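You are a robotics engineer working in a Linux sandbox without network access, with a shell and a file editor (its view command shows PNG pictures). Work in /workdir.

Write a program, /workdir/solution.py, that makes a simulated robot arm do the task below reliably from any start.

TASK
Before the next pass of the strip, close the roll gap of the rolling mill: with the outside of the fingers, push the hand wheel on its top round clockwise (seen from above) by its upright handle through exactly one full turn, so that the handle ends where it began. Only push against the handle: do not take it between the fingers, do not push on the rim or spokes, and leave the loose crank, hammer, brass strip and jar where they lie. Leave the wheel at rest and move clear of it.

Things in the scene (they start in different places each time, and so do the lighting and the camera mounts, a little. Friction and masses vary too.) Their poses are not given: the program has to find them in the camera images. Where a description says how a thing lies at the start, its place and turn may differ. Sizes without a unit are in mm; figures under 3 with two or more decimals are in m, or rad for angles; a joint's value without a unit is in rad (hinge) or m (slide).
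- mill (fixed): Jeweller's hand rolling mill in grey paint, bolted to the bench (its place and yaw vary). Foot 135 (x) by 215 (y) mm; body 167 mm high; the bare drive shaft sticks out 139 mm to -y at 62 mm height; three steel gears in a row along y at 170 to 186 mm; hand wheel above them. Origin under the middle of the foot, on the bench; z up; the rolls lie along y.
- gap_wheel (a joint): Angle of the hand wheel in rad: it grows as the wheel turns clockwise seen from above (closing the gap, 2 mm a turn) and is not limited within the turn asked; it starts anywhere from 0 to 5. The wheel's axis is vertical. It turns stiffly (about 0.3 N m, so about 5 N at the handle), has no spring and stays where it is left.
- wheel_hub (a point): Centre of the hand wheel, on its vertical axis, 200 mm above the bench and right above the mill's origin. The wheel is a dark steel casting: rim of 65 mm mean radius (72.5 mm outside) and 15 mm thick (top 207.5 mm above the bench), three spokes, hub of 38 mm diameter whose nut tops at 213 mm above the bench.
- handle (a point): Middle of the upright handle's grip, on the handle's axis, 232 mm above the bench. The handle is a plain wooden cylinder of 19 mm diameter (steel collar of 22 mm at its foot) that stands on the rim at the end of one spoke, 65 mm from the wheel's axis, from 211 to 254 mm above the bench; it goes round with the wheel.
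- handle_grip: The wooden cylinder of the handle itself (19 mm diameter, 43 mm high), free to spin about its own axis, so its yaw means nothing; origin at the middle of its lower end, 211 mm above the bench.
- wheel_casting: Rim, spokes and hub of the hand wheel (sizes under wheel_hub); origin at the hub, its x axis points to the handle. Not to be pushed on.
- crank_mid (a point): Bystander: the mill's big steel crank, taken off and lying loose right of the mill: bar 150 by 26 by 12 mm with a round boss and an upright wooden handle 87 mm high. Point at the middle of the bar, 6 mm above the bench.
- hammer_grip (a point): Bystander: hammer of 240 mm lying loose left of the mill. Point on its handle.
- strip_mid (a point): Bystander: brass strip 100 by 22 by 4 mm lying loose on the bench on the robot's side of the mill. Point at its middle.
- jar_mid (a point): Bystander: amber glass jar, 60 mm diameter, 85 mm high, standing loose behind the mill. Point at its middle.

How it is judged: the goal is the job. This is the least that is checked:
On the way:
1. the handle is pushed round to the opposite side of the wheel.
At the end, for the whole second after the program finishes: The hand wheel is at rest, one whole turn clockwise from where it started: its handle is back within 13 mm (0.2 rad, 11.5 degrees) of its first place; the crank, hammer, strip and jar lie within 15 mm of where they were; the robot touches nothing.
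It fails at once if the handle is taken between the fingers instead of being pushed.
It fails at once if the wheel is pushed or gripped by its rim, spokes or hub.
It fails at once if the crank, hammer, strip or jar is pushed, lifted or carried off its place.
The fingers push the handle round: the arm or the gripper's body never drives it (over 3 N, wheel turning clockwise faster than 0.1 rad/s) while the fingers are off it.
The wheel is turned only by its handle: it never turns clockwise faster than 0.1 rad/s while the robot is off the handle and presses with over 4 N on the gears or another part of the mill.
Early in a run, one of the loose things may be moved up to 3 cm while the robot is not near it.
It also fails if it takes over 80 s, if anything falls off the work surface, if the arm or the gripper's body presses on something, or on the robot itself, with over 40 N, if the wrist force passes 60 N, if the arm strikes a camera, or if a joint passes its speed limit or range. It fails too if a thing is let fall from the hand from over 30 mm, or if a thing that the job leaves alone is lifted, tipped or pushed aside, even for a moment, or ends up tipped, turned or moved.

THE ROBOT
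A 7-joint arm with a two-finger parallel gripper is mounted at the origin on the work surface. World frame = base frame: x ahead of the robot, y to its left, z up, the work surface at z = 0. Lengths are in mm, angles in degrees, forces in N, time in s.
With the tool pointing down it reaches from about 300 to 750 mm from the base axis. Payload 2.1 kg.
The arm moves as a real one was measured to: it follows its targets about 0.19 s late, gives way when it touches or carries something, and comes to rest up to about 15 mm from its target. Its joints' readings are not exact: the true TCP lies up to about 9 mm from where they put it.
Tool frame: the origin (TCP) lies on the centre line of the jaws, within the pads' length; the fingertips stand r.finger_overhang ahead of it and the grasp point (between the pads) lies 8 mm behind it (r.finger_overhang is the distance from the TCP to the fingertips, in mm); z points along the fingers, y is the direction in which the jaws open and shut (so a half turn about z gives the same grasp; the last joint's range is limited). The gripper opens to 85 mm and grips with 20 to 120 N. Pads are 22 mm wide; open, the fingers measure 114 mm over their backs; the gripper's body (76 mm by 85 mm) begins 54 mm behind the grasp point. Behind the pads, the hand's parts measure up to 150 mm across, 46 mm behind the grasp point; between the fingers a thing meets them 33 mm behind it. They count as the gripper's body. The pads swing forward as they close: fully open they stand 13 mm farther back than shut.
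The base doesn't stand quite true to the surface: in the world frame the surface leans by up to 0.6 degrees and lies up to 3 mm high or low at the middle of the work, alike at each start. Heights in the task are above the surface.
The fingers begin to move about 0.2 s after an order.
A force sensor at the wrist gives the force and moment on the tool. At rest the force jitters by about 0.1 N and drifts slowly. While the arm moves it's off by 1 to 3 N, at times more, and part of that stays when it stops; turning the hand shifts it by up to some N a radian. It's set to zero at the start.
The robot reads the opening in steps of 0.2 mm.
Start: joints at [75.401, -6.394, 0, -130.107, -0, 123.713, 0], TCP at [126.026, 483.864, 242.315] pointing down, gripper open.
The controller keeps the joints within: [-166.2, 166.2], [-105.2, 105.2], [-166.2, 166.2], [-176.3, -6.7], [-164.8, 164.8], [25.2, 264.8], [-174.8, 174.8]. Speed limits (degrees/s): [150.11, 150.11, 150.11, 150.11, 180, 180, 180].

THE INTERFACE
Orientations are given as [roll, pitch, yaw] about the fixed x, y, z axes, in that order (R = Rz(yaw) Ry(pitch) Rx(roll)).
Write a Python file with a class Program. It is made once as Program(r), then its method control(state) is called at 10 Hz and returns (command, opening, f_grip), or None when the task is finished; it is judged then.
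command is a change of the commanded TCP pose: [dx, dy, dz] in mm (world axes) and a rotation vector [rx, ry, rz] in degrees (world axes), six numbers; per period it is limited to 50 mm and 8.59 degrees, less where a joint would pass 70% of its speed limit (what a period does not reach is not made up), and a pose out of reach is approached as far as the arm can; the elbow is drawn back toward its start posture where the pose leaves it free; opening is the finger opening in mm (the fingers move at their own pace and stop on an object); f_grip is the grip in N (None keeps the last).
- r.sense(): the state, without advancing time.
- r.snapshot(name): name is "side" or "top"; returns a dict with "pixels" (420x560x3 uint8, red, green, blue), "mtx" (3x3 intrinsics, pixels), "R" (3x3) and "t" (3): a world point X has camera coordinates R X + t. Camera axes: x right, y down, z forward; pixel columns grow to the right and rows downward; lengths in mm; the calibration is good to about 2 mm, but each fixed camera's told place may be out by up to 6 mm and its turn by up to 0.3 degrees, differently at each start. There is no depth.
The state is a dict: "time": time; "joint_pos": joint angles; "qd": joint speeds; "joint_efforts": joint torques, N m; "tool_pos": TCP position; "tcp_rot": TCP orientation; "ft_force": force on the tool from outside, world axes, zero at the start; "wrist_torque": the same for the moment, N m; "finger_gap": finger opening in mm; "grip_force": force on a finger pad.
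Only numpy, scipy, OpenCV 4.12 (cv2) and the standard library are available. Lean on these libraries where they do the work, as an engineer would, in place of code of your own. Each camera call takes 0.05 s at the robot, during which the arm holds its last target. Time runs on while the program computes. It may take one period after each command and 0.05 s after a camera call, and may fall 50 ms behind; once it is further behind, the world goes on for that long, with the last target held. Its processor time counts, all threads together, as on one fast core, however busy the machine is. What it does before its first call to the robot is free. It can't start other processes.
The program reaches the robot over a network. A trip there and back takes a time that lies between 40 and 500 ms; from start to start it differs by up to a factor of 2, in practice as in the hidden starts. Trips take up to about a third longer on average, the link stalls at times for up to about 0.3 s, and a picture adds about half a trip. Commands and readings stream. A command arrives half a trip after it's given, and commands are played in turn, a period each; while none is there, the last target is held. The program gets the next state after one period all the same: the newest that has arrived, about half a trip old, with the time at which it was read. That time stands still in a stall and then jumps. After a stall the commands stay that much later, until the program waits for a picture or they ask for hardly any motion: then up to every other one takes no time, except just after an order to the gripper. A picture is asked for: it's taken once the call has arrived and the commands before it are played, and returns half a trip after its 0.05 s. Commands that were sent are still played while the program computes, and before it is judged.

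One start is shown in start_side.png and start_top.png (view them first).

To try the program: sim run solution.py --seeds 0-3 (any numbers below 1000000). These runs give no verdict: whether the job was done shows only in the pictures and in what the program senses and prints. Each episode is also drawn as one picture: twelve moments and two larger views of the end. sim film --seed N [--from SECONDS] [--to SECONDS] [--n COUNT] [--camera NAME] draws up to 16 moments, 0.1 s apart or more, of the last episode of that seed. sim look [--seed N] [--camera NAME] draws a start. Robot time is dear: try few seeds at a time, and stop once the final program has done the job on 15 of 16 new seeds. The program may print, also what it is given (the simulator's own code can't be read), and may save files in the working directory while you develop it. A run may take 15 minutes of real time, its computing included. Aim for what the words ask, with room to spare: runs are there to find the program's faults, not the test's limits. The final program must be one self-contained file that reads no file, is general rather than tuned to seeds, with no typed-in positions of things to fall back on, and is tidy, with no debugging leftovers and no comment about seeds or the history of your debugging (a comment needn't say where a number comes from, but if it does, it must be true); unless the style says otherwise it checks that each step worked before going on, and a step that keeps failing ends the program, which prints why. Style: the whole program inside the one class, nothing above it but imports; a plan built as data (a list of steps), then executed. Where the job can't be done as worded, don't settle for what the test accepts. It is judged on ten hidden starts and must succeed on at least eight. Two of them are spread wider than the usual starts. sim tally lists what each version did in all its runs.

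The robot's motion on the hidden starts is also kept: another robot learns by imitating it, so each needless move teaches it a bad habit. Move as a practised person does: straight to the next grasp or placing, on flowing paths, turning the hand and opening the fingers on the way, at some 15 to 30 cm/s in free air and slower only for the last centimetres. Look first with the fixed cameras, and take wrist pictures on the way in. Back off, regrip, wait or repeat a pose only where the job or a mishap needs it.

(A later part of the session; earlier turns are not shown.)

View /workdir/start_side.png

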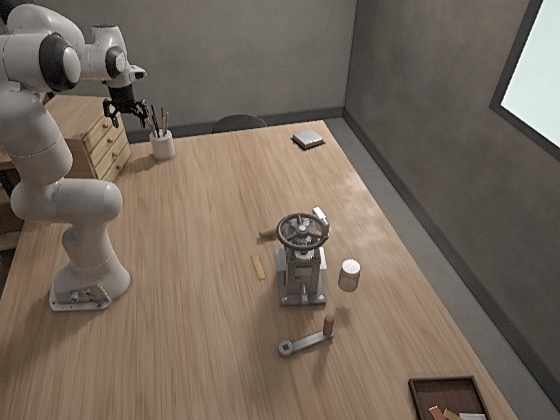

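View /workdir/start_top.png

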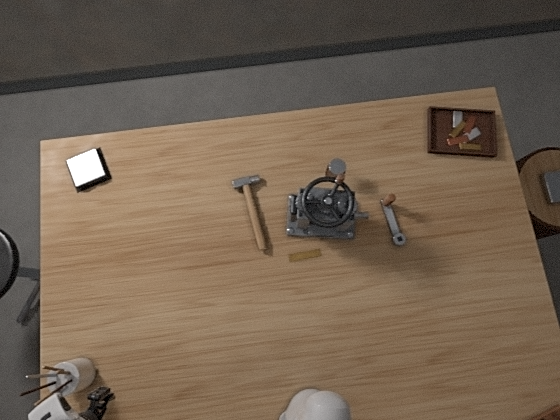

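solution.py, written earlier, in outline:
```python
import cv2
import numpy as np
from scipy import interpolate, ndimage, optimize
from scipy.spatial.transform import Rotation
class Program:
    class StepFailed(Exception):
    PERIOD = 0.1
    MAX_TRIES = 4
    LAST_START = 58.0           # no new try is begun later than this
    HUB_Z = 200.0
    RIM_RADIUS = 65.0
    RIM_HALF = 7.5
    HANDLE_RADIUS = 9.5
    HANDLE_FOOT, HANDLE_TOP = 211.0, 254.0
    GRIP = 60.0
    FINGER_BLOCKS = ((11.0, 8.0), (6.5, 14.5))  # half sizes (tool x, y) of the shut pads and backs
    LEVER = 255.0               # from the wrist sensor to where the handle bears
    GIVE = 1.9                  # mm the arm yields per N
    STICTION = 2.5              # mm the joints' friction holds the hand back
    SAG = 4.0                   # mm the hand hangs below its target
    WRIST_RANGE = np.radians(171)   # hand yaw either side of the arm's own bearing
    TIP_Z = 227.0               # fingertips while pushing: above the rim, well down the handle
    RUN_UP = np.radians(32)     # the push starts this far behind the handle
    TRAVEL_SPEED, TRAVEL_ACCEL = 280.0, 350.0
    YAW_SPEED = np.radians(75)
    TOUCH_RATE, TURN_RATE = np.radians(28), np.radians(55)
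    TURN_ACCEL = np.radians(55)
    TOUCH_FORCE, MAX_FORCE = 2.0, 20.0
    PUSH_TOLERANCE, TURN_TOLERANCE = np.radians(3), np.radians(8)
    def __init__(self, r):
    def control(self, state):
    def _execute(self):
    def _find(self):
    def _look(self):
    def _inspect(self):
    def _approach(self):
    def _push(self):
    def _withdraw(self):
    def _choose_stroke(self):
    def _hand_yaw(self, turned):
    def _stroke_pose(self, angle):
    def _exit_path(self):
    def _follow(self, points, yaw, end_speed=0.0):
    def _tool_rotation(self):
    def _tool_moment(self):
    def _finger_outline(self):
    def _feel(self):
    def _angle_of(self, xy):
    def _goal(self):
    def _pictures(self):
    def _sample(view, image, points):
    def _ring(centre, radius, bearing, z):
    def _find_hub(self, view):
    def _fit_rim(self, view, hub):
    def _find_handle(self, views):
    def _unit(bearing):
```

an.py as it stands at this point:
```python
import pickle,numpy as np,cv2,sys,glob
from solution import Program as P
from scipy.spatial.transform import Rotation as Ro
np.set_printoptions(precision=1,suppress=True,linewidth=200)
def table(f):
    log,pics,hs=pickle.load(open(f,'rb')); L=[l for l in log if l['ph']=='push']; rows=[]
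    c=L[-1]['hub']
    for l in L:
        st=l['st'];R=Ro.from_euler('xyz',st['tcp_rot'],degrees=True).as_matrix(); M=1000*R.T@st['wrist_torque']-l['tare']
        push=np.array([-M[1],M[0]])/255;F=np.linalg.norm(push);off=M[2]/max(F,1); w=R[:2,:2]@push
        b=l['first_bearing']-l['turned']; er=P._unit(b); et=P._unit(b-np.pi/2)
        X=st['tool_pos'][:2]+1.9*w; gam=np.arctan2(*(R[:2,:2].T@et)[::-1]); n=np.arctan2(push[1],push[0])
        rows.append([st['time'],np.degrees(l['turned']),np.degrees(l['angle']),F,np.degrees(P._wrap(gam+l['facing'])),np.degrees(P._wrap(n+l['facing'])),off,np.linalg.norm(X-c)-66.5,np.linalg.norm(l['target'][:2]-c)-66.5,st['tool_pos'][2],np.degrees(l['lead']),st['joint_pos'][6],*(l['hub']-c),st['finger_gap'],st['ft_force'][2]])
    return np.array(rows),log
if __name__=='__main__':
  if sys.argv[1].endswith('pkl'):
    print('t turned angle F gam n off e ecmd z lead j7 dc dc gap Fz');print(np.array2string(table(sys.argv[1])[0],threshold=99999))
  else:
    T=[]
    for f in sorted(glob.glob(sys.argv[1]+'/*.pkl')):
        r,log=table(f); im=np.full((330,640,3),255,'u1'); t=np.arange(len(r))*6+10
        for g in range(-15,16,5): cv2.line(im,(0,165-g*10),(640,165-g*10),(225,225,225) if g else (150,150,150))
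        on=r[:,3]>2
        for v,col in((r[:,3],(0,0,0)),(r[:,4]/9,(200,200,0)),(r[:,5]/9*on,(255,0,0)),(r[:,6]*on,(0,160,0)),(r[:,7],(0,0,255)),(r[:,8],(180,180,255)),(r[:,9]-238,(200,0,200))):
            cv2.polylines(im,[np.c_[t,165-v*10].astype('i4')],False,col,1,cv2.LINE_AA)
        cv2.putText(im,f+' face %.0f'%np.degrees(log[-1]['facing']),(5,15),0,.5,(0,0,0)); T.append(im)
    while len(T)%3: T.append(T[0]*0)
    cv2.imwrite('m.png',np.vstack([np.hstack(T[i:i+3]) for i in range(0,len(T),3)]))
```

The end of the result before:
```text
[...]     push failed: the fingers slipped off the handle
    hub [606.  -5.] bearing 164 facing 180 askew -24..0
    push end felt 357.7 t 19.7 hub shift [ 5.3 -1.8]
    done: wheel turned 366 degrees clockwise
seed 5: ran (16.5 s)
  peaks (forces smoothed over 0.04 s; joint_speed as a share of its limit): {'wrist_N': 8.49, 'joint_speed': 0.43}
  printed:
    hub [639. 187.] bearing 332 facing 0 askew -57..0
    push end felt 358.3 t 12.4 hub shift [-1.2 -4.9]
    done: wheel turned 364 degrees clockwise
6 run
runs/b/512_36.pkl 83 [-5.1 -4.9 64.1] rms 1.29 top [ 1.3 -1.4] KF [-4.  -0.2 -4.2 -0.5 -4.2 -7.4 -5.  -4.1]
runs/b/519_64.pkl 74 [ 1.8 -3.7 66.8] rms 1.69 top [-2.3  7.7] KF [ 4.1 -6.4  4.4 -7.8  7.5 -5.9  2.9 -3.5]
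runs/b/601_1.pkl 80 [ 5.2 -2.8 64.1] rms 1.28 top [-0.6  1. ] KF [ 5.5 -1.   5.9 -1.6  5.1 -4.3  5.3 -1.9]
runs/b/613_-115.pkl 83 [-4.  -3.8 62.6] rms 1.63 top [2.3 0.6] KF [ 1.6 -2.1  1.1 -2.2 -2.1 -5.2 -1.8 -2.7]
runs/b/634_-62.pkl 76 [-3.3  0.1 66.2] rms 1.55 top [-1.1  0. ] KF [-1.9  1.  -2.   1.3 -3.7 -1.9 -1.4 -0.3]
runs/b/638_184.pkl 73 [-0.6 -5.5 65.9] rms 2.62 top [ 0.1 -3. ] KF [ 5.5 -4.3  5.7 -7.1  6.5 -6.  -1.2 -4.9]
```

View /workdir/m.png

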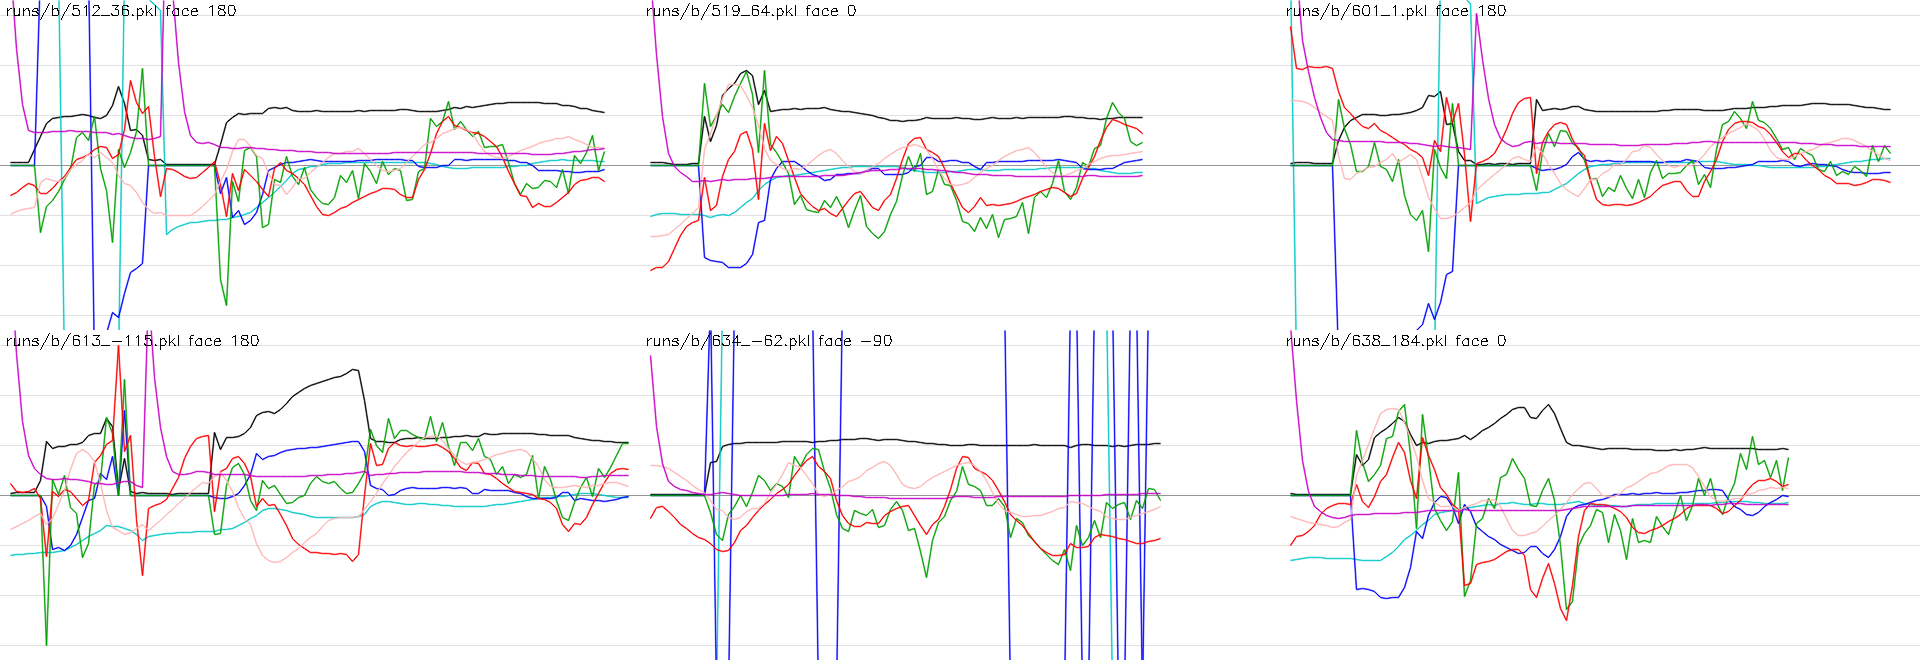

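```bash
cd /workdir; sed -i "s/P._wrap(gam+l\['facing'\])/P._wrap(gam-l['facing'])/; s/P._wrap(n+l\['facing'\])/P._wrap(n-l['facing'])/" an.py; for f in 512_36 601_1 613_-115; do python3 an.py runs/b/$f.pkl | head -28; done;  python3 an.py runs/b/613_-115.pkl | sed -n 35,66p; python3 an.py runs/b/638_184.pkl
```

```text
t turned angle F gam n off e ecmd z lead j7 dc dc gap Fz
[[   3.9    0.   -29.2    0.2   -8.2  164.3   -2.4   -3.    -4.9  258.1   10.  -155.7    5.     4.1    0.     0.9]
 [   4.     0.   -26.4    0.2   -7.   163.3    1.4   -2.8   -4.7  249.6   10.  -157.2    5.     4.1    0.     0. ]
 [   4.     0.   -23.6    0.2   -6.2  164.7    8.7   -2.3   -4.5  244.    10.  -158.1    5.     4.1    0.    -0.9]
 [   4.1    0.   -20.8    0.2   -5.7  159.7    1.2   -1.8   -4.3  241.5   10.  -158.5    5.     4.1    0.    -0.3]
 [   4.2    0.   -18.     1.6   -5.3  -15.4   -4.6   -2.1   -4.3  241.3   10.  -158.9    5.     4.1   -0.    -1. ]
 [   4.3    0.   -14.6    2.9   -5.1   -2.9   -6.8   -2.8   -1.7  241.2   12.8 -159.2    2.4    3.9   -0.     0.4]
 [   4.4   -0.1  -10.7    4.2   -4.8   -2.7   -4.2   -2.8   -1.3  241.3   13.5 -159.5    1.7    3.9   -0.     0.3]
 [   4.5    0.3   -6.3    4.7   -4.1   -2.5   -3.5   -2.4   -1.5  241.4   13.6 -159.8    1.3    3.9   -0.     0.3]
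 [   4.6    1.5   -1.3    4.7   -2.6   -2.9   -2.6   -1.7   -1.6  241.3   13.5 -160.1    1.     3.9   -0.     1.2]
 [   4.7    3.9    4.2    4.8    0.2   -2.7   -1.5   -1.1   -1.3  241.4   13.3 -160.3    0.8    4.    -0.     1.2]
 [   4.8    8.3    9.7    4.8    5.    -2.7   -0.5   -0.2   -0.4  241.4   13.1 -160.3    0.6    4.3   -0.    -0.6]
 [   5.    12.6   15.2    4.9    7.8   -2.9    2.7    0.5    0.   241.4   12.8 -158.8    0.7    4.    -0.    -1. ]
 [   5.    17.2   20.7    5.     8.8   -2.9    3.3    0.8    0.4  241.4   12.7 -155.1    0.8    3.6   -0.    -0.8]
 [   5.2   22.7   26.2    4.9    9.6   -2.7    2.5    1.1    1.1  241.3   12.6 -150.2    0.8    3.6   -0.     0.2]
 [   5.2   28.5   31.7    4.7   10.3    1.3    4.9    1.5    0.7  241.3   12.8 -144.9    1.     2.1   -0.     2. ]
 [   5.3   33.6   37.2    4.6   10.1   12.5   -0.3    1.9    1.2  241.2   12.9 -139.4    1.     2.1   -0.     1.1]
 [   5.5   38.    42.7    5.     9.1   28.4   -2.6    1.7    0.8  241.2   13.  -133.8    1.     0.8   -0.     1.9]
 [   5.5   40.9   48.2    6.     7.1   47.4   -7.7    0.6    0.2  241.    12.7 -128.8    0.9   -0.4   -0.     2.6]
 [   5.7   41.    53.7    7.9    1.3   42.6    1.6    1.    -1.1  241.1    9.1 -122.7    0.9   -2.3   -0.     1.1]
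 [   5.8   39.7   59.2    6.2   -5.5   64.    -0.2    3.5   -1.8  240.9    6.7 -117.1    0.8   -3.3   -0.     1. ]
 [   5.8   35.9   64.7    3.5  -13.8   83.     1.3    8.5   -2.1  240.8    3.1 -112.5    0.8   -3.4   -0.     0.3]
 [   6.    39.1   70.2    3.5  -17.    86.6    3.4    6.2   -2.8  240.7   -0.2 -106.2    0.8   -3.5   -0.    -0.2]
 [   6.    37.    75.7    3.   -24.6   91.3    9.6    5.1   -3.7  240.6   -4.8 -100.9    0.8   -3.6    0.     1.2]
 [   6.2   37.    81.2    0.5  -30.2  134.2   -4.8    5.8   -4.5  240.6   -4.8  -95.6    0.8   -3.6    0.    -0.2]
 [   6.2   37.    86.7    0.5  -35.3  139.3    4.2    0.9   -4.8  240.7   -4.8  -90.9    0.8   -3.6    0.     0.1]
 [   6.3   37.    92.2    0.5  -40.8  145.1    5.5   -3.2   -4.7  240.8   -4.8  -85.8    0.8   -3.6    0.    -0.2]
 [  10.9   40.    10.8    0.   -62.8   40.4    2.2   -0.4   -5.   266.3   10.  -154.6    0.8   -3.6    0.     0.3]
t turned angle F gam n off e ecmd z lead j7 dc dc gap Fz
[[   4.     0.   -29.2    0.1   -2.6  -89.8    7.3   13.9    6.4  288.3   10.  -161.7   -5.3    1.8    0.    -1. ]
 [   4.2    0.   -26.4    0.2    1.4 -168.1    2.6    9.6    6.5  257.7   10.  -166.6   -5.3    1.8    0.    -0.7]
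 [   4.3    0.   -23.6    0.2    2.3  172.1    9.8    9.6    6.4  250.4   10.  -167.4   -5.3    1.8    0.    -2.1]
 [   4.4    0.   -20.8    0.2    2.7  179.     4.3    9.8    6.1  247.4   10.  -167.8   -5.3    1.8    0.    -0.4]
 [   4.5    0.   -18.     0.1    3.3 -174.6   10.9    9.8    5.7  244.7   10.  -168.3   -5.3    1.8    0.    -0.1]
 [   4.6    0.   -15.2    0.1    3.5  144.6    9.9    9.8    5.3  242.7   10.  -168.4   -5.3    1.8    0.    -0.1]
 [   4.7    0.   -12.4    0.2    3.8  156.7    9.2    9.9    4.8  241.2   10.  -168.4   -5.3    1.8    0.    -0.2]
 [   4.8    0.    -9.6    0.1    4.1  172.5    3.4    9.7    4.5  240.6   10.  -168.4   -5.3    1.8    0.     0.4]
 [   4.9    0.    -6.2    2.5    4.4    7.2    6.6    7.3    0.9  240.4   12.  -168.4   -2.     1.2   -0.     0.5]
 [   5.     0.5   -2.3    3.7    5.2   13.4    3.7    5.8   -1.3  240.4   12.5 -168.6    0.2    0.8   -0.     1.5]
 [   5.1    1.     2.1    4.5    5.7   13.3    2.1    5.2   -1.5  240.4   12.5 -168.6    0.5    0.8   -0.     1.7]
 [   5.2    1.4    7.1    4.8    5.8   16.1   -0.6    4.5   -0.8  240.4   12.4 -168.4    0.2    0.8   -0.     1.6]
 [   5.3    1.9   12.6    5.     5.4   18.    -0.6    3.8   -0.5  240.4   12.3 -167.3    0.3    0.8   -0.     2.4]
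 [   5.4    4.2   18.1    5.     5.1   17.1   -0.1    3.6   -0.3  240.4   12.2 -164.4    0.4    0.7   -0.     1.9]
 [   5.5    8.    23.6    5.     5.8   12.7    2.2    4.2   -0.1  240.4   12.1 -160.9    0.6    0.4   -0.     0.8]
 [   5.6   12.7   29.1    5.     7.    16.9   -0.1    3.5    0.2  240.3   12.2 -157.1    0.6    0.3   -0.     1.3]
 [   5.7   17.6   34.6    5.     7.8   17.3   -0.5    3.1    0.6  240.3   12.3 -152.5    0.6    0.2   -0.     2.6]
 [   5.8   23.    40.1    5.     8.1   18.6   -1.7    2.7    1.1  240.3   12.4 -146.9    0.6    0.5   -0.     2.1]
 [   5.9   26.9   45.6    5.1    7.7   20.8    0.5    2.4    0.3  240.2   12.4 -142.3    0.4   -1.    -0.     1.5]
 [   6.    31.7   51.1    5.1    8.1   23.1   -3.     2.     0.6  240.2   12.5 -137.6    0.5   -0.7   -0.     1.3]
 [   6.1   38.7   56.6    5.3    8.3   27.    -5.     1.6    1.   240.2   12.6 -130.4    0.6   -0.3   -0.     1.2]
 [   6.2   44.2   62.1    5.4    8.4   30.9   -5.6    1.2    0.6  240.1   12.7 -124.7    0.6   -0.3   -0.     1.5]
 [   6.3   47.7   67.6    5.7    7.3   36.8   -4.6    0.7   -1.3  240.1   12.4 -120.     0.2   -1.4   -0.     2. ]
 [   6.4   51.7   73.1    6.9    5.    55.2   -8.7   -1.    -3.2  239.9   11.9 -113.4   -0.2   -2.5   -0.     1.8]
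 [   6.5   52.7   78.6    6.9    1.    40.9    1.6    2.5   -4.4  239.9    9.  -108.3   -0.4   -3.1   -0.     2.2]
 [   6.6   53.8   84.1    7.4   -3.8   56.3   -0.3    1.4   -5.4  239.9    6.9 -102.3   -0.7   -3.9   -0.     1.2]
 [   6.7   51.4   89.6    4.1  -11.7   81.7   -1.3    6.7   -5.4  239.8    4.2  -96.8   -0.8   -4.1   -0.    -0.4]
t turned angle F gam n off e ecmd z lead j7 dc dc gap Fz
[[   4.2    0.   -29.2    0.2  -54.8   77.2    9.     1.2   -3.4  261.6   10.  -168.9    1.9    2.7    0.     0.3]
 [   4.3    0.   -26.4    0.2  -53.8   79.    21.4    0.4   -3.2  252.1   10.  -169.9    1.9    2.7    0.    -0.9]
 [   4.4    0.   -23.6    0.2  -53.1   75.7   -1.8    0.3   -2.9  245.4   10.  -170.5    1.9    2.7    0.    -0.4]
 [   4.5    0.   -20.8    0.2  -52.7   70.1    5.3    0.3   -2.5  241.9   10.  -170.7    1.9    2.7    0.    -0.7]
 [   4.6    0.   -18.     0.2  -52.4   63.     2.     0.6   -2.2  240.6   10.  -170.8    1.9    2.7    0.    -0.2]
 [   4.7    0.   -15.2    1.5  -52.1  -24.1  -12.7   -0.4   -1.9  240.    10.  -170.8    1.9    2.7   -0.     1.8]
 [   4.8    0.   -11.8    5.3  -51.7  -10.5  -15.1   -6.1   -3.   239.7   12.2 -170.9    3.1    1.1   -0.     4.8]
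 [   4.9    0.    -7.9    4.6  -51.5  -48.6    1.5    0.4   -2.3  239.5   11.8 -171.     3.4    0.7   -0.     3.5]
 [   5.     0.9   -3.5    4.9  -50.4  -47.3    0.1   -0.2   -1.   239.6   11.7 -171.2    3.5    0.7   -0.     2.4]
 [   5.1    1.3    1.5    4.8  -49.8  -50.3    2.     0.6    0.5  239.6   11.4 -171.3    3.5    0.6   -0.     0.4]
 [   5.2    3.7    7.     5.   -47.1  -45.8   -1.2    0.4    2.6  239.6   11.5 -171.4    3.4    1.1   -0.     0.9]
 [   5.3    5.9   12.5    5.1  -44.6  -35.6   -1.9   -0.3    4.2  239.5   11.4 -171.4    3.4    1.1   -0.     1.2]
 [   5.4    9.5   18.     5.3  -40.5  -20.2   -6.3   -1.1    4.6  239.4   11.6 -171.4    3.5    1.3   -0.     0.9]
 [   5.5   12.    23.5    6.   -37.4   -5.1   -4.9   -0.6    4.1  239.3   10.6 -171.4    3.3    0.9   -0.     1.7]
 [   5.6   14.5   29.     6.2  -34.3   -3.     1.1    3.2    3.4  239.2    8.4 -171.4    3.     0.5    0.     1.2]
 [   5.7   16.7   34.5    6.2  -31.6   19.1    1.4    4.     1.2  239.1    6.6 -171.4    1.8   -0.8   -0.     1.3]
 [   5.8   20.4   40.     7.7  -27.5   13.8    7.8    5.1   -1.5  239.1    4.  -171.4    0.1   -2.2   -0.     1.9]
 [   5.9   19.7   45.5    6.9  -28.1   35.     6.2    5.5   -3.3  239.     2.  -171.4   -0.9   -3.1   -0.     1.3]
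 [   6.    19.7   51.     0.5  -27.9   55.2   -0.9   14.9   -3.6  239.2    2.  -171.4   -0.9   -3.1   -0.     0.3]
 [   6.1   17.3   56.5    3.6  -30.6   76.4   11.5    4.3   -4.   239.3   -3.6 -171.5   -1.3   -3.4   -0.     1. ]
 [   6.2   17.3   62.     0.3  -31.6   61.     0.4    5.9   -3.7  239.3   -3.6 -170.9   -1.3   -3.4   -0.     0.5]
 [   6.3   17.3   67.5    0.2  -35.5   20.5   -4.6   -2.4   -3.4  238.9   -3.6 -167.8   -1.3   -3.4    0.     1.1]
 [   6.4   17.3   73.     0.2  -40.7   10.9   -2.2   -8.1   -3.   238.8   -3.6 -163.2   -1.3   -3.4    0.    -0.6]
 [  11.    17.   -12.2    0.1  -37.7   88.7   -0.5   -1.3   -3.6  258.5   10.  -167.1   -1.3   -3.4    0.    -0.7]
 [  11.1   17.    -9.4    0.1  -36.3   44.     2.3   -1.1   -3.   249.8   10.  -168.2   -1.3   -3.4    0.    -0.9]
 [  11.2   17.    -6.6    0.1  -35.4   40.5    4.    -0.8   -2.5  244.8   10.  -168.9   -1.3   -3.4    0.    -0.5]
 [  11.3   17.    -3.8    0.1  -34.9   34.5   -6.2   -0.4   -2.   241.8   10.  -169.2   -1.3   -3.4    0.     0.1]
 [  12.    17.    15.8    0.2  -32.8   37.2   -4.1    5.9    1.2  240.3   10.  -169.4   -1.3   -3.4    0.    -0.2]
 [  12.1   17.    19.2    6.3  -32.5   -2.7   -4.    -1.7    1.8  240.1    9.3 -169.4   -1.5   -2.5   -0.     4.1]
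 [  12.2   18.5   23.1    4.5  -30.7   -3.4   -3.8    2.3    2.2  240.1    9.8 -169.4   -1.6   -1.7   -0.     1.6]
 [  12.3   17.9   27.5    5.8  -31.1   -2.9    0.9    2.7    1.5  240.1    8.5 -169.4   -1.6   -1.8    0.     1.6]
 [  12.4   18.9   32.5    5.8  -29.9   -1.8    2.7    3.6    0.3  240.1    7.4 -169.4   -1.6   -2.     0.     1.5]
 [  12.5   21.    38.     5.9  -27.6    1.4    3.1    3.8   -1.2  240.     6.7 -169.4   -1.7   -2.1    0.     2.2]
 [  12.6   23.9   43.5    6.2  -24.5    8.4    2.     3.2   -2.4  240.     6.2 -169.4   -1.8   -2.2   -0.     1.7]
 [  12.7   27.4   49.     6.7  -20.8   18.2   -0.5    1.9   -2.9  240.     6.1 -169.4   -1.7   -2.2   -0.     1.5]
 [  12.8   29.9   54.5    7.9  -18.    37.2   -1.5   -1.1   -4.8  239.9    5.8 -169.4   -3.9   -3.2   -0.     0.5]
 [  12.9   34.6   60.     8.3  -13.8   31.9    1.4   -0.4   -6.   239.8    5.  -168.9   -5.4   -3.7   -0.     1.7]
 [  13.    39.2   65.5    8.3  -12.2   35.     0.6   -1.    -6.6  239.8    4.7 -166.2   -6.1   -3.8   -0.     2.3]
 [  13.1   43.6   71.     8.1  -12.2   35.9    0.9   -0.9   -6.8  239.8    4.5 -161.9   -6.4   -3.9   -0.     1.6]
 [  13.2   48.1   76.5    8.6  -12.7   38.3    0.1   -1.9   -6.6  239.8    4.2 -157.1   -6.3   -3.9   -0.     2.1]
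 [  13.3   51.6   82.     9.1  -13.5   40.3   -0.9   -3.1   -6.3  239.8    4.  -152.9   -6.1   -3.9   -0.     1.2]
 [  13.4   56.1   87.5    9.9  -15.4   41.    -0.7   -4.3   -5.8  239.8    3.5 -147.1   -5.9   -3.8   -0.     0.4]
 [  13.5   59.8   93.    10.3  -17.1   41.7   -0.3   -4.9   -5.3  239.9    2.9 -142.    -5.8   -3.8   -0.     1.5]
 [  13.6   63.5   98.5   10.6  -17.9   41.8   -0.    -5.3   -4.8  239.9    2.3 -137.8   -5.6   -3.8   -0.     0.4]
 [  13.7   68.1  104.    11.   -19.7   42.6    1.2   -5.7   -4.2  239.9    1.4 -132.    -5.5   -3.8   -0.     0.9]
 [  13.8   73.   109.5   11.2  -20.3   43.     1.9   -5.8   -3.8  239.9    0.6 -127.    -5.6   -3.8   -0.     1.4]
 [  13.9   78.6  115.    11.4  -20.2   43.6    1.3   -5.8   -3.1  240.     0.2 -122.1   -5.4   -3.9   -0.    -0.3]
 [  14.    84.1  120.5   11.5  -20.2   44.5    1.1   -5.8   -2.5  240.     0.  -117.2   -5.1   -3.9   -0.     2.2]
 [  14.1   89.4  126.    11.7  -20.4   45.5    1.3   -5.9   -2.3  240.    -0.2 -112.3   -5.    -3.9   -0.     1.3]
 [  14.2   93.9  131.5   11.9  -20.    45.9    0.6   -5.9   -2.2  240.1   -0.2 -108.7   -4.7   -4.    -0.    -0.4]
 [  14.3  100.9  137.    12.1  -19.8   47.     0.2   -6.    -2.2  240.1   -0.2 -102.7   -4.4   -4.2   -0.    -0.8]
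 [  14.4  105.4  142.5   12.6  -19.9   48.5    0.2   -6.7   -2.3  240.2   -0.2  -98.7   -4.4   -4.2   -0.    -1. ]
 [  14.5  112.   148.    12.5  -19.8   48.2    1.1   -6.    -2.2  240.3   -0.5  -93.1   -4.5   -4.1   -0.    -0.6]
 [  14.6  119.5  153.5    9.4  -17.3   39.     2.3   -0.1   -1.5  240.3    0.1  -88.7   -4.4   -4.2   -0.     0.4]
 [  14.7  132.5  159.     5.7  -10.4    8.5    6.5    5.1   -0.7  240.     2.8  -83.5   -4.4   -4.2   -0.     3.2]
 [  14.8  141.2  164.5    5.3   -7.3    5.9    4.9    3.     0.2  240.     4.9  -78.8   -4.3   -4.2   -0.     3.9]
 [  14.9  147.6  170.     5.3   -6.     4.6    4.3    3.     1.1  240.1    6.2  -74.3   -4.3   -4.3   -0.     0.3]
 [  15.   153.4  175.5    5.2   -6.2   -0.6    7.7    4.6    1.9  240.1    7.   -69.    -4.3   -4.2    0.     1.9]
 [  15.1  157.2  181.     5.3   -6.9    0.1    5.7    5.3    2.9  240.2    7.4  -64.9   -4.3   -4.3    0.     2.9]
t turned angle F gam n off e ecmd z lead j7 dc dc gap Fz
[[   4.     0.   -29.2    0.1  -59.1    7.2   11.9   -5.1   -2.1  255.1   10.  -170.6    1.2    4.9    0.    -0.6]
 [   4.1    0.   -26.4    0.1  -57.7  162.1    9.1   -4.1   -2.4  247.5   10.  -171.7    1.2    4.9    0.    -0.2]
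 [   4.2    0.   -23.6    0.1  -56.8   93.8   -7.6   -4.    -2.6  241.5   10.  -172.3    1.2    4.9    0.     0.2]
 [   4.3    0.   -20.8    0.1  -56.5  101.6   -4.6   -3.6   -2.7  238.4   10.  -172.6    1.2    4.9    0.     0.2]
 [   4.4    0.   -18.     0.1  -56.5   54.9   -6.8   -3.    -2.9  236.8   10.  -172.8    1.2    4.9    0.     0. ]
 [   4.5    0.   -15.2    0.1  -56.6  104.9   -3.7   -2.    -3.   236.4   10.  -172.8    1.2    4.9    0.     0.1]
 [   4.6    0.   -12.4    0.1  -56.8   69.9   -2.6   -1.3   -3.1  236.    10.  -172.8    1.2    4.9    0.    -0.2]
 [   4.7    0.    -9.6    0.1  -56.9   52.4   -2.5   -1.    -3.2  235.7   10.  -172.8    1.2    4.9    0.     0.2]
 [   4.8    0.    -6.8    0.   -57.1   79.4   -7.3   -0.9   -3.1  235.6   10.  -172.8    1.2    4.9    0.    -0.9]
 [   4.9    0.    -4.     0.   -57.3  108.     7.6   -0.9   -2.8  235.7   10.  -172.8    1.2    4.9    0.    -0.7]
 [   5.     0.    -1.2    0.   -57.5  114.5   -2.8   -0.9   -2.4  235.9   10.  -172.8    1.2    4.9    0.    -0.5]
 [   5.1    0.     2.2    4.1  -57.6  -84.8    6.5    1.     2.   236.1   12.2 -172.8    4.4    2.3   -0.    -0.7]
 [   5.2   -1.     6.1    3.   -58.6  -83.9    3.2   -0.7    3.4  236.    13.7 -172.8    5.1    1.7   -0.     0. ]
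 [   5.3   -1.6   10.5    3.6  -59.3  -85.     1.4   -1.2    5.   236.1   13.9 -172.8    5.9    1.2   -0.    -0.2]
 [   5.4   -1.    15.5    5.7  -58.7  -87.1    2.    -0.1    6.6  236.1   12.8 -172.8    6.7    0.6   -0.    -0.6]
 [   5.5   -0.7   21.     6.3  -58.5  -92.4    2.9    1.4    8.1  236.1   11.6 -172.8    7.4    0.    -0.    -0.1]
 [   5.6    3.    26.5    6.6  -55.   -92.7    5.7    2.1    8.6  236.1   11.3 -172.8    7.4   -0.2   -0.    -0.6]
 [   5.7    6.7   32.     7.2  -51.6  -92.6    5.9    3.7    8.6  236.2   10.8 -172.8    7.2   -1.4   -0.     0.3]
 [   5.8   12.    37.5    7.7  -46.6  -92.4    8.4    5.2    8.6  236.2   10.7 -172.8    6.7   -2.5   -0.     0.7]
 [   5.9   18.7   43.     7.4  -40.3  -83.1    9.     4.2    7.3  236.2   11.1 -172.8    6.9   -2.3   -0.     0.1]
 [   6.    23.1   48.5    6.1  -36.3  -64.9    4.1    1.4    5.6  236.2   11.4 -172.8    6.9   -2.2   -0.    -0.8]
 [   6.1   28.2   54.     5.   -31.8  -33.2   -3.4   -0.3    3.8  236.3   11.6 -172.8    7.    -2.1   -0.    -2. ]
 [   6.2   33.7   59.5    5.2  -26.8  -38.7    8.     5.8    1.4  236.4   11.1 -172.8    8.    -1.    -0.    -1. ]
 [   6.3   37.8   65.     5.1  -22.9  -18.5    3.6    4.    -0.4  236.4   10.5 -172.8    8.6   -0.3   -0.    -1.8]
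 [   6.4   43.6   70.5    5.3  -17.9   -6.7   -1.4    2.5   -0.7  236.4   10.1 -172.     8.2   -0.7   -0.    -1.5]
 [   6.5   48.8   76.     5.4  -15.7   -1.    -2.5    0.8   -1.2  236.4    9.8 -169.1    8.1   -0.8   -0.    -2.1]
 [   6.6   53.3   81.5    5.5  -14.7   -2.2   -3.5    0.1   -1.2  236.4    9.6 -165.5    7.7   -1.2   -0.    -1.6]
 [   6.7   59.9   87.     5.5  -14.   -10.    -2.7   -1.    -1.2  236.4    9.6 -159.6    7.3   -1.5   -0.     0.2]
 [   6.8   66.1   92.5    5.7  -13.1  -25.3    2.3   -1.5   -1.6  236.4    9.7 -154.1    7.4   -1.5   -0.    -1.9]
 [   6.9   72.    98.     5.9  -12.5   -9.   -10.2   -9.    -1.3  236.5    9.2 -148.4    6.8   -1.9   -0.    -2.4]
 [   7.    78.4  103.5    5.5  -11.1  -14.6   -8.6   -8.9   -1.   236.5    9.1 -143.2    6.4   -2.2   -0.    -2. ]
 [   7.1   85.5  109.     6.   -10.   -28.1   -2.9   -7.    -0.9  236.4    9.  -137.     6.    -2.4   -0.    -1. ]
 [   7.2   91.1  114.5    6.4   -9.9  -33.1   -2.4   -6.7   -0.6  236.4    8.4 -131.2    5.5   -2.6   -0.    -1.3]
 [   7.3   97.8  120.     6.8   -8.7  -37.    -0.3   -6.6   -0.5  236.4    8.1 -125.3    5.2   -2.8   -0.    -1.4]
 [   7.4  101.8  125.5    7.1   -9.3  -40.    -1.4   -6.5   -0.5  236.4    7.3 -120.3    4.7   -3.    -0.    -1.5]
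 [   7.5  110.   131.     7.7   -7.6  -44.5    1.8   -6.    -1.2  236.5    7.1 -113.3    4.5   -3.1   -0.    -1.7]
 [   7.6  114.6  136.5    8.1   -7.6  -47.4    2.1   -5.7   -2.3  236.5    6.7 -108.3    4.3   -3.1   -0.    -2.4]
 [   7.7  121.8  142.     8.5   -6.9  -50.3    3.6   -5.5   -3.6  236.5    6.5 -101.2    4.2   -3.1   -0.    -2.2]
 [   7.8  126.2  147.5    8.8   -8.   -52.5    2.5   -5.4   -4.1  236.5    6.   -95.1    4.    -3.1   -0.    -2.7]
 [   7.9  130.7  153.     8.8   -8.1  -52.2    1.7   -6.1   -4.1  236.5    5.6  -90.     3.6   -3.1   -0.    -2.2]
 [   8.   137.1  158.5    7.7   -8.2  -46.7   -1.1   -9.4   -3.9  236.5    5.5  -82.9    3.4   -3.1   -0.    -1.7]
 [   8.1  142.4  164.     7.6   -7.9  -46.    -1.2  -10.3   -3.7  236.5    5.5  -77.4    3.3   -3.    -0.    -1.5]
 [   8.2  147.9  169.5    8.4   -7.9  -52.9    0.5   -8.3   -3.2  236.5    5.3  -71.3    3.    -2.9   -0.    -1.3]
 [   8.3  153.7  175.     9.    -8.2  -55.8    1.6   -6.9   -2.6  236.5    5.1  -64.7    2.6   -2.7   -0.    -0.3]
 [   8.4  159.1  180.5    8.1   -8.3  -49.4   -0.6   -8.8   -2.   236.5    5.1  -58.7    2.4   -2.5   -0.    -1. ]
 [   8.5  164.7  186.     6.6   -8.2  -37.5   -5.   -11.4   -1.4  236.5    5.3  -52.7    2.1   -2.3   -0.     0.2]
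 [   8.6  170.4  191.5    5.2   -7.8  -19.6  -11.5  -12.6   -0.7  236.5    5.8  -46.6    1.8   -2.    -0.     1.6]
 [   8.7  176.7  197.     4.9   -6.5  -12.5  -10.6   -9.1    0.   236.7    6.7  -41.     1.5   -1.6   -0.    -0.2]
 [   8.8  183.3  202.5    4.9   -5.6   -9.6   -5.2   -4.1    0.7  236.8    8.   -34.3    1.3   -1.3    0.    -0.6]
 [   8.9  187.2  208.     4.8   -7.3   -8.6   -3.9   -1.5    1.2  236.8    8.8  -28.3    1.1   -0.8    0.    -0.4]
 [   9.   191.   213.5    4.8   -8.4   -7.    -3.    -0.8    1.2  236.9    9.3  -22.9    0.9   -0.5    0.    -0.3]
 [   9.1  196.2  219.     4.6   -9.1   -4.6   -1.5   -0.9    0.7  236.9    9.7  -16.6    0.8   -0.3    0.     0.6]
 [   9.2  201.3  224.5    4.6   -9.5   -4.    -1.7   -0.9   -0.   236.9    9.9  -10.9    0.8   -0.2    0.    -0.8]
 [   9.3  206.5  230.     4.6   -9.7   -2.3   -4.7   -1.    -0.1  236.9   10.1   -5.2    0.7    0.2    0.     0.3]
 [   9.4  211.4  235.5    4.6   -9.9    0.9   -2.    -1.4   -0.2  236.9   10.2   -0.2    0.7    0.2   -0.    -1.3]
 [   9.5  217.2  241.     4.6   -9.9    0.5   -3.6   -1.6    0.2  236.9   10.4    5.6    0.7    0.4   -0.    -0.8]
 [   9.6  221.8  246.5    4.6   -9.9    0.5   -6.5   -2.3    0.7  236.9   10.5   10.1    0.7    0.7   -0.     0.7]
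 [   9.7  227.7  252.     4.6   -9.6    1.3   -2.3   -3.2    1.   236.9   10.7   15.3    0.7    0.6   -0.     0.5]
 [   9.8  234.7  257.5    4.6   -9.     0.7   -4.8   -3.7    1.4  236.9   10.8   21.4    0.7    0.6   -0.    -0.3]
 [   9.9  240.1  263.     4.5   -8.6    1.1   -4.5   -3.8    1.7  236.9   10.9   26.1    0.7    0.6    0.    -0.5]
 [  10.   245.9  268.5    4.5   -8.3    1.4   -4.7   -3.6    2.1  236.9   11.    31.3    0.7    0.7    0.     0.6]
 [  10.1  251.8  274.     4.5   -7.8    1.8   -2.2   -3.3    2.3  236.9   11.    36.4    0.6    0.5    0.     0.1]
 [  10.2  258.   279.5    4.5   -7.5    1.6   -3.2   -3.     2.6  236.9   11.    41.9    0.6    0.5    0.    -0.5]
 [  10.3  263.6  285.     4.4   -7.4    1.5   -3.9   -2.7    2.9  236.9   11.    47.     0.6    0.5    0.    -0.4]
 [  10.4  269.2  290.5    4.5   -7.4    1.7   -2.    -2.3    3.1  237.    10.9   52.     0.6    0.5    0.    -0.5]
 [  10.5  273.7  296.     4.5   -7.3    1.9   -0.1   -1.9    3.   237.    10.9   56.2    0.5    0.4    0.    -0.2]
 [  10.6  279.7  301.5    4.5   -7.8    2.3   -2.6   -1.4    3.1  237.    10.8   62.     0.5    0.4    0.    -1.4]
 [  10.7  284.8  307.     4.6   -8.1    3.3   -1.    -1.1    2.7  237.    10.7   67.     0.4    0.3    0.    -1.1]
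 [  10.8  290.4  312.5    4.7   -8.     4.4    1.7   -1.     1.8  237.    10.5   72.     0.2    0.2    0.    -1.3]
 [  10.9  296.2  318.     4.7   -7.7    4.2   -0.1   -1.     0.8  237.    10.4   76.9    0.     0.2    0.    -0. ]
 [  11.   301.7  323.5    4.6   -7.2    4.7    1.6   -1.1   -0.2  237.    10.4   81.4   -0.2    0.1    0.    -0.2]
 [  11.1  308.   328.5    4.6   -6.8    4.8   -0.8   -1.3   -0.6  237.    10.4   86.7   -0.3    0.1    0.    -0.3]
 [  11.2  313.8  333.2    4.7   -6.5    4.2   -2.    -1.9   -0.6  237.    10.4   91.6   -0.3    0.1    0.    -1.5]
 [  11.3  319.6  337.5    4.6   -6.2   -3.9   -0.2   -1.6   -0.6  237.1   10.4   96.5   -0.3    0.1    0.    -1.9]
 [  11.4  325.1  341.3    4.7   -6.   -10.2    1.2   -1.1   -0.4  237.1   10.3  101.2   -0.2    0.1   -0.    -1.5]
 [  11.5  329.9  344.8    4.6   -5.9  -13.4    4.1   -0.6   -0.3  237.1   10.4  105.4   -0.3    0.1   -0.    -1.9]
 [  11.6  334.7  347.8    4.7   -6.2  -17.1    2.6    0.3    0.   237.1   10.4  110.1   -0.1    0.    -0.    -0.1]
 [  11.7  338.4  350.4    4.7   -6.4  -18.1    5.8    1.1    0.1  237.1   10.3  113.7   -0.2    0.1   -0.     0.3]
 [  11.8  341.8  352.7    4.6   -7.   -15.3    3.     1.4    0.4  237.    10.3  117.3   -0.    -0.    -0.     0.3]
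 [  11.9  344.8  354.5    4.5   -7.6  -10.     3.4    1.5    0.5  237.    10.3  120.6    0.    -0.    -0.     0.6]
 [  12.   348.   355.9    4.5   -7.9   -6.8    1.8    1.6    0.7  237.    10.2  123.7    0.1   -0.1   -0.     0.8]
 [  12.1  350.7  356.8    4.5   -7.7   -3.7    3.5    1.3    0.7  237.    10.2  126.     0.    -0.1   -0.     0.5]
 [  12.2  353.7  357.1    4.7   -7.2   -0.5    0.5    0.9    0.8  237.    10.1  128.3    0.1   -0.1   -0.     0.9]
 [  12.3  356.3  357.1    4.5   -6.7   -1.1    3.7    1.1    0.6  237.1   10.1  130.     0.     0.    -0.     0.1]]
```

```bash
cd /workdir; cat > t11.py <<'E'
import pickle,glob,numpy as np,sys,cv2
from solution import Program as P
from scipy import optimize
from scipy.spatial.transform import Rotation as Ro
np.set_printoptions(precision=1,suppress=True,linewidth=200)
im=np.full((1000,1000,3),255,'u1'); k=16; q=lambda v:tuple((500+v*k).round().astype(int))
for g in range(-30,31,5): cv2.line(im,(500+g*k,0),(500+g*k,1000),(235,235,235));cv2.line(im,(0,500+g*k),(1000,500+g*k),(235,235,235))
for a,b in P.FINGER_BLOCKS: cv2.rectangle(im,q(np.array([-a,-b])),q(np.array([a,b])),(0,0,0))
cols=[(0,0,255),(0,160,0),(255,0,0),(0,160,200),(200,0,200),(0,0,0)]
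for f,col in zip(sorted(glob.glob('runs/b/*.pkl')),cols):
  c=[l for l in pickle.load(open(f,'rb'))[0] if l['ph']=='push'][-1]['hub']
  for f2 in (f,f.replace('/b/','/a/')):
    log,pics,hs=pickle.load(open(f2,'rb'))
    for i,l in enumerate(log):
        if l['ph']!='push': continue
        st=l['st'];R=Ro.from_euler('xyz',st['tcp_rot'],degrees=True).as_matrix(); M=1000*R.T@st['wrist_torque']-l['tare']
        push=np.array([-M[1],M[0]])/255;F=np.linalg.norm(push)
        if f2==f and '512' in f and 5<st['time']<6.5: print(round(st['time'],2),'r %.1f'%np.linalg.norm(st['tool_pos'][:2]-c),'F %.1f'%F,st['ft_force'],st['tcp_rot'],M,st['grip_force'],st['finger_gap'])
        if F<3: continue
        n=push/F; ac=np.array([-n[1],n[0]]); off=M[2]/F; hub=R[:2,:2].T@(c-st['tool_pos'][:2])
        # intersect line of action with the handle's circle
        p0=off*ac; b=(p0-hub)@n; d=b*b-((p0-hub)@(p0-hub)-65**2)
        if d<35**2: continue
        s=min([-b+np.sqrt(d),-b-np.sqrt(d)],key=lambda s:abs(s-22)); h=p0+s*n
        cv2.circle(im,q(h),2,col,-1); cv2.circle(im,q(h-9.5*n),3,col,1)
cv2.imwrite('m.png',im)
E
python3 t11.py
```

View /workdir/m.png

```text
5.05 r 68.7 F 5.0 [-1.7 -5.  -0.8] [-178.5   -1.1  167.6] [1280.3  -64.2   16.4] 2.565457373857498 -0.0
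5.15 r 68.9 F 4.9 [-2.  -5.8  0.2] [-178.5   -1.   162.9] [1254.3  -58.4   12.2] 2.5837909430265427 -0.0
5.25 r 69.8 F 4.7 [-1.1 -4.   2. ] [-178.6   -0.8  157.8] [1205.9   26.4   23.1] 2.5455795228481293 -0.0
5.35 r 71.7 F 4.6 [-2.9 -3.5  1.1] [-178.6   -0.8  152.5] [1147.5  254.    -1.4] 2.4847975373268127 -0.0
5.45 r 74.2 F 5.0 [-4.8 -3.2  1.9] [-178.6   -0.8  147.1] [1115.5  602.7  -12.8] 2.6012494415044785 -0.0
5.54 r 76.8 F 6.0 [-7.3 -0.9  2.6] [-178.6   -0.9  142.1] [1028.5 1119.3  -46.1] 3.036729097366333 -0.0
5.65 r 79.3 F 7.9 [-8.2 -0.2  1.1] [-178.8   -0.9  136.3] [1476.6 1359.4   12.3] 3.7308883666992188 -0.0
5.75 r 81.4 F 6.2 [-5.1  1.7  1. ] [-178.7   -0.9  130.8] [ 689.3 1411.9   -1.4] 2.9744374752044678 -0.0
5.83 r 81.5 F 3.5 [-2.5  2.9  0.3] [-178.8   -0.8  126.3] [107.5 873.6   4.3] 1.5573010593652725 -0.0
5.95 r 79.4 F 3.5 [-2.8  2.5 -0.2] [-179.    -0.6  119.9] [ 54.2 902.6  11.9] 1.616057794817607 -0.0
6.05 r 77.1 F 3.0 [-2.6  2.9  1.2] [-179.    -0.4  114.4] [-17.2 761.8  28.8] 1.2810520827770233 0.0
6.15 r 72.8 F 0.5 [-0.5  1.4 -0.2] [-179.2   -0.1  108.9] [-94.6  97.4  -4.8] 0.0 0.0
6.24 r 67.8 F 0.5 [-0.7 -0.6  0.1] [-179.3    0.2  103.7] [-95.3  82.    4.2] 0.0 0.0
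6.34 r 63.7 F 0.5 [-0.1  1.2 -0.2] [-179.4    0.3   98.2] [-109.6   76.5    5.5] 0.0 0.0
```

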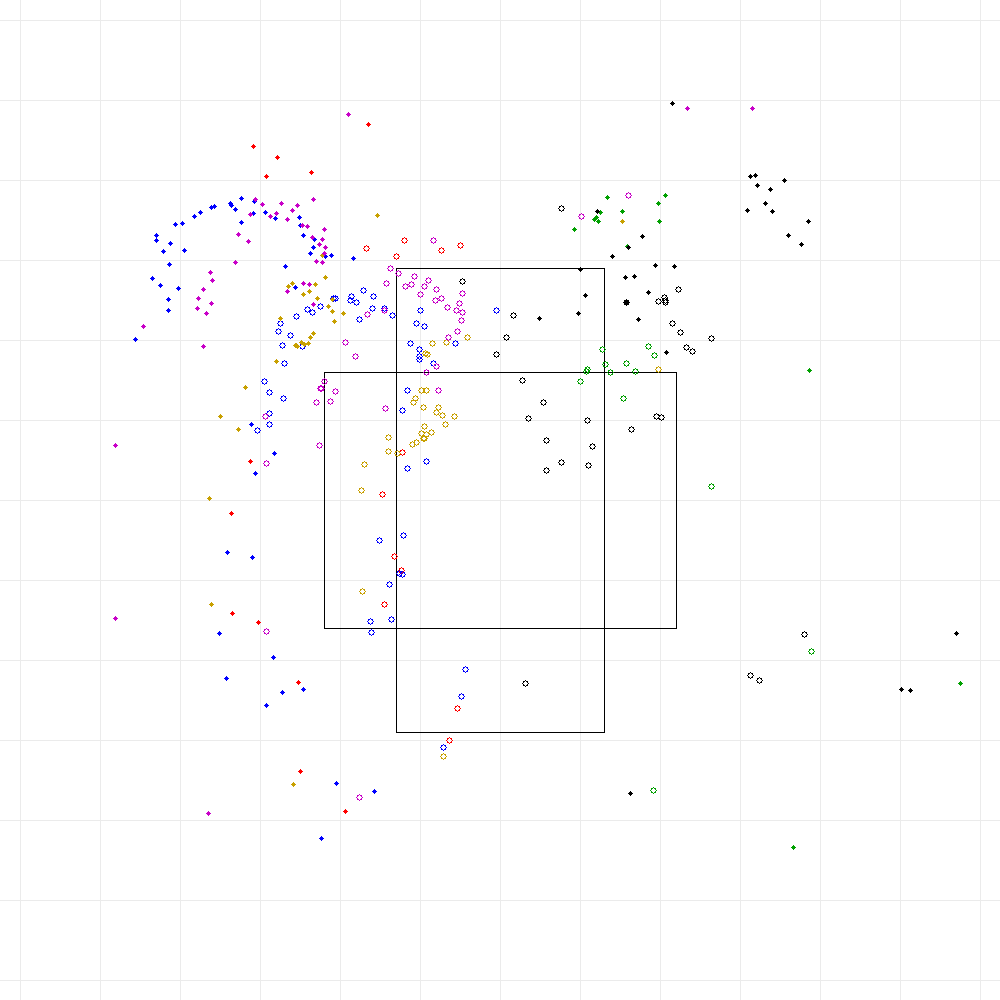

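```bash
cd /workdir; cat > t12.py <<'E'
import pickle,glob,numpy as np,sys,cv2
from scipy.spatial.transform import Rotation as Ro
im=np.full((700,1500,3),255,'u1')
for g in range(-15,16,5): cv2.line(im,(0,350-g*20),(1500,350-g*20),(220,220,220))
for g in range(-90,91,15): cv2.line(im,(750+g*8,0),(750+g*8,700),(220,220,220) if g%45 else (150,150,150))
cols=[(0,0,255),(0,160,0),(255,0,0),(0,160,200),(200,0,200),(0,0,0)]
for j,f in enumerate(sorted(glob.glob('runs/[ab]/*.pkl'))):
    log,pics,hs=pickle.load(open(f,'rb'))
    for i,l in enumerate(log):
        if l['ph']!='push': continue
        st=l['st'];R=Ro.from_euler('xyz',st['tcp_rot'],degrees=True).as_matrix(); M=1000*R.T@st['wrist_torque']-l['tare']
        push=np.array([-M[1],M[0]])/255;F=np.linalg.norm(push)
        if F<3.5: continue
        n=(np.degrees(np.arctan2(push[1],push[0]))+90)%180-90
        cv2.circle(im,(int(750+8*n),int(350-20*M[2]/F)),3,cols[j%6],-1 if F<7 else 1)
cv2.imwrite('m.png',im)
E
python3 t12.py
cat > t13.py <<'E'
import pickle,glob,numpy as np,sys,cv2
from an import table,P
np.set_printoptions(precision=2,suppress=True,linewidth=200)
# radial tracking error of the hand on steady broad-side pushing, against bearing in the arm's frame
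im=np.full((500,1500,3),255,'u1');cols=[(0,0,255),(0,160,0),(255,0,0),(0,160,200),(200,0,200),(0,0,0)]
for g in range(-10,11,5): cv2.line(im,(0,250-g*20),(1500,250-g*20),(220,220,220))
for g in range(0,361,45): cv2.line(im,(20+g*4,0),(20+g*4,500),(220,220,220))
for j,f in enumerate(sorted(glob.glob(sys.argv[1]+'/*.pkl'))):
    r,log=table(f); L=[l for l in log if l['ph']=='push']; c=L[-1]['hub']; az=np.arctan2(c[1],c[0])
    for i in range(6,len(L)):
        if 3.5<r[i,3]<7 and r[i,1]-r[i-1,1]>3:
            d=L[i]['st']['tool_pos'][:2]-c; b=np.degrees(az-np.arctan2(d[1],d[0]))%360
            cv2.circle(im,(int(20+4*b),int(250-20*(r[i,7]-np.linalg.norm(0)-(r[i-4,8]+r[i-5,8])/2))),3,cols[j%6],-1)
            cv2.circle(im,(int(20+4*b),int(250-20*((r[i-4,8]+r[i-5,8])/2))),2,(180,180,180),-1)
cv2.imwrite('m2.png',im)
E
python3 t13.py runs/b
```

View /workdir/m.png

View /workdir/m2.png

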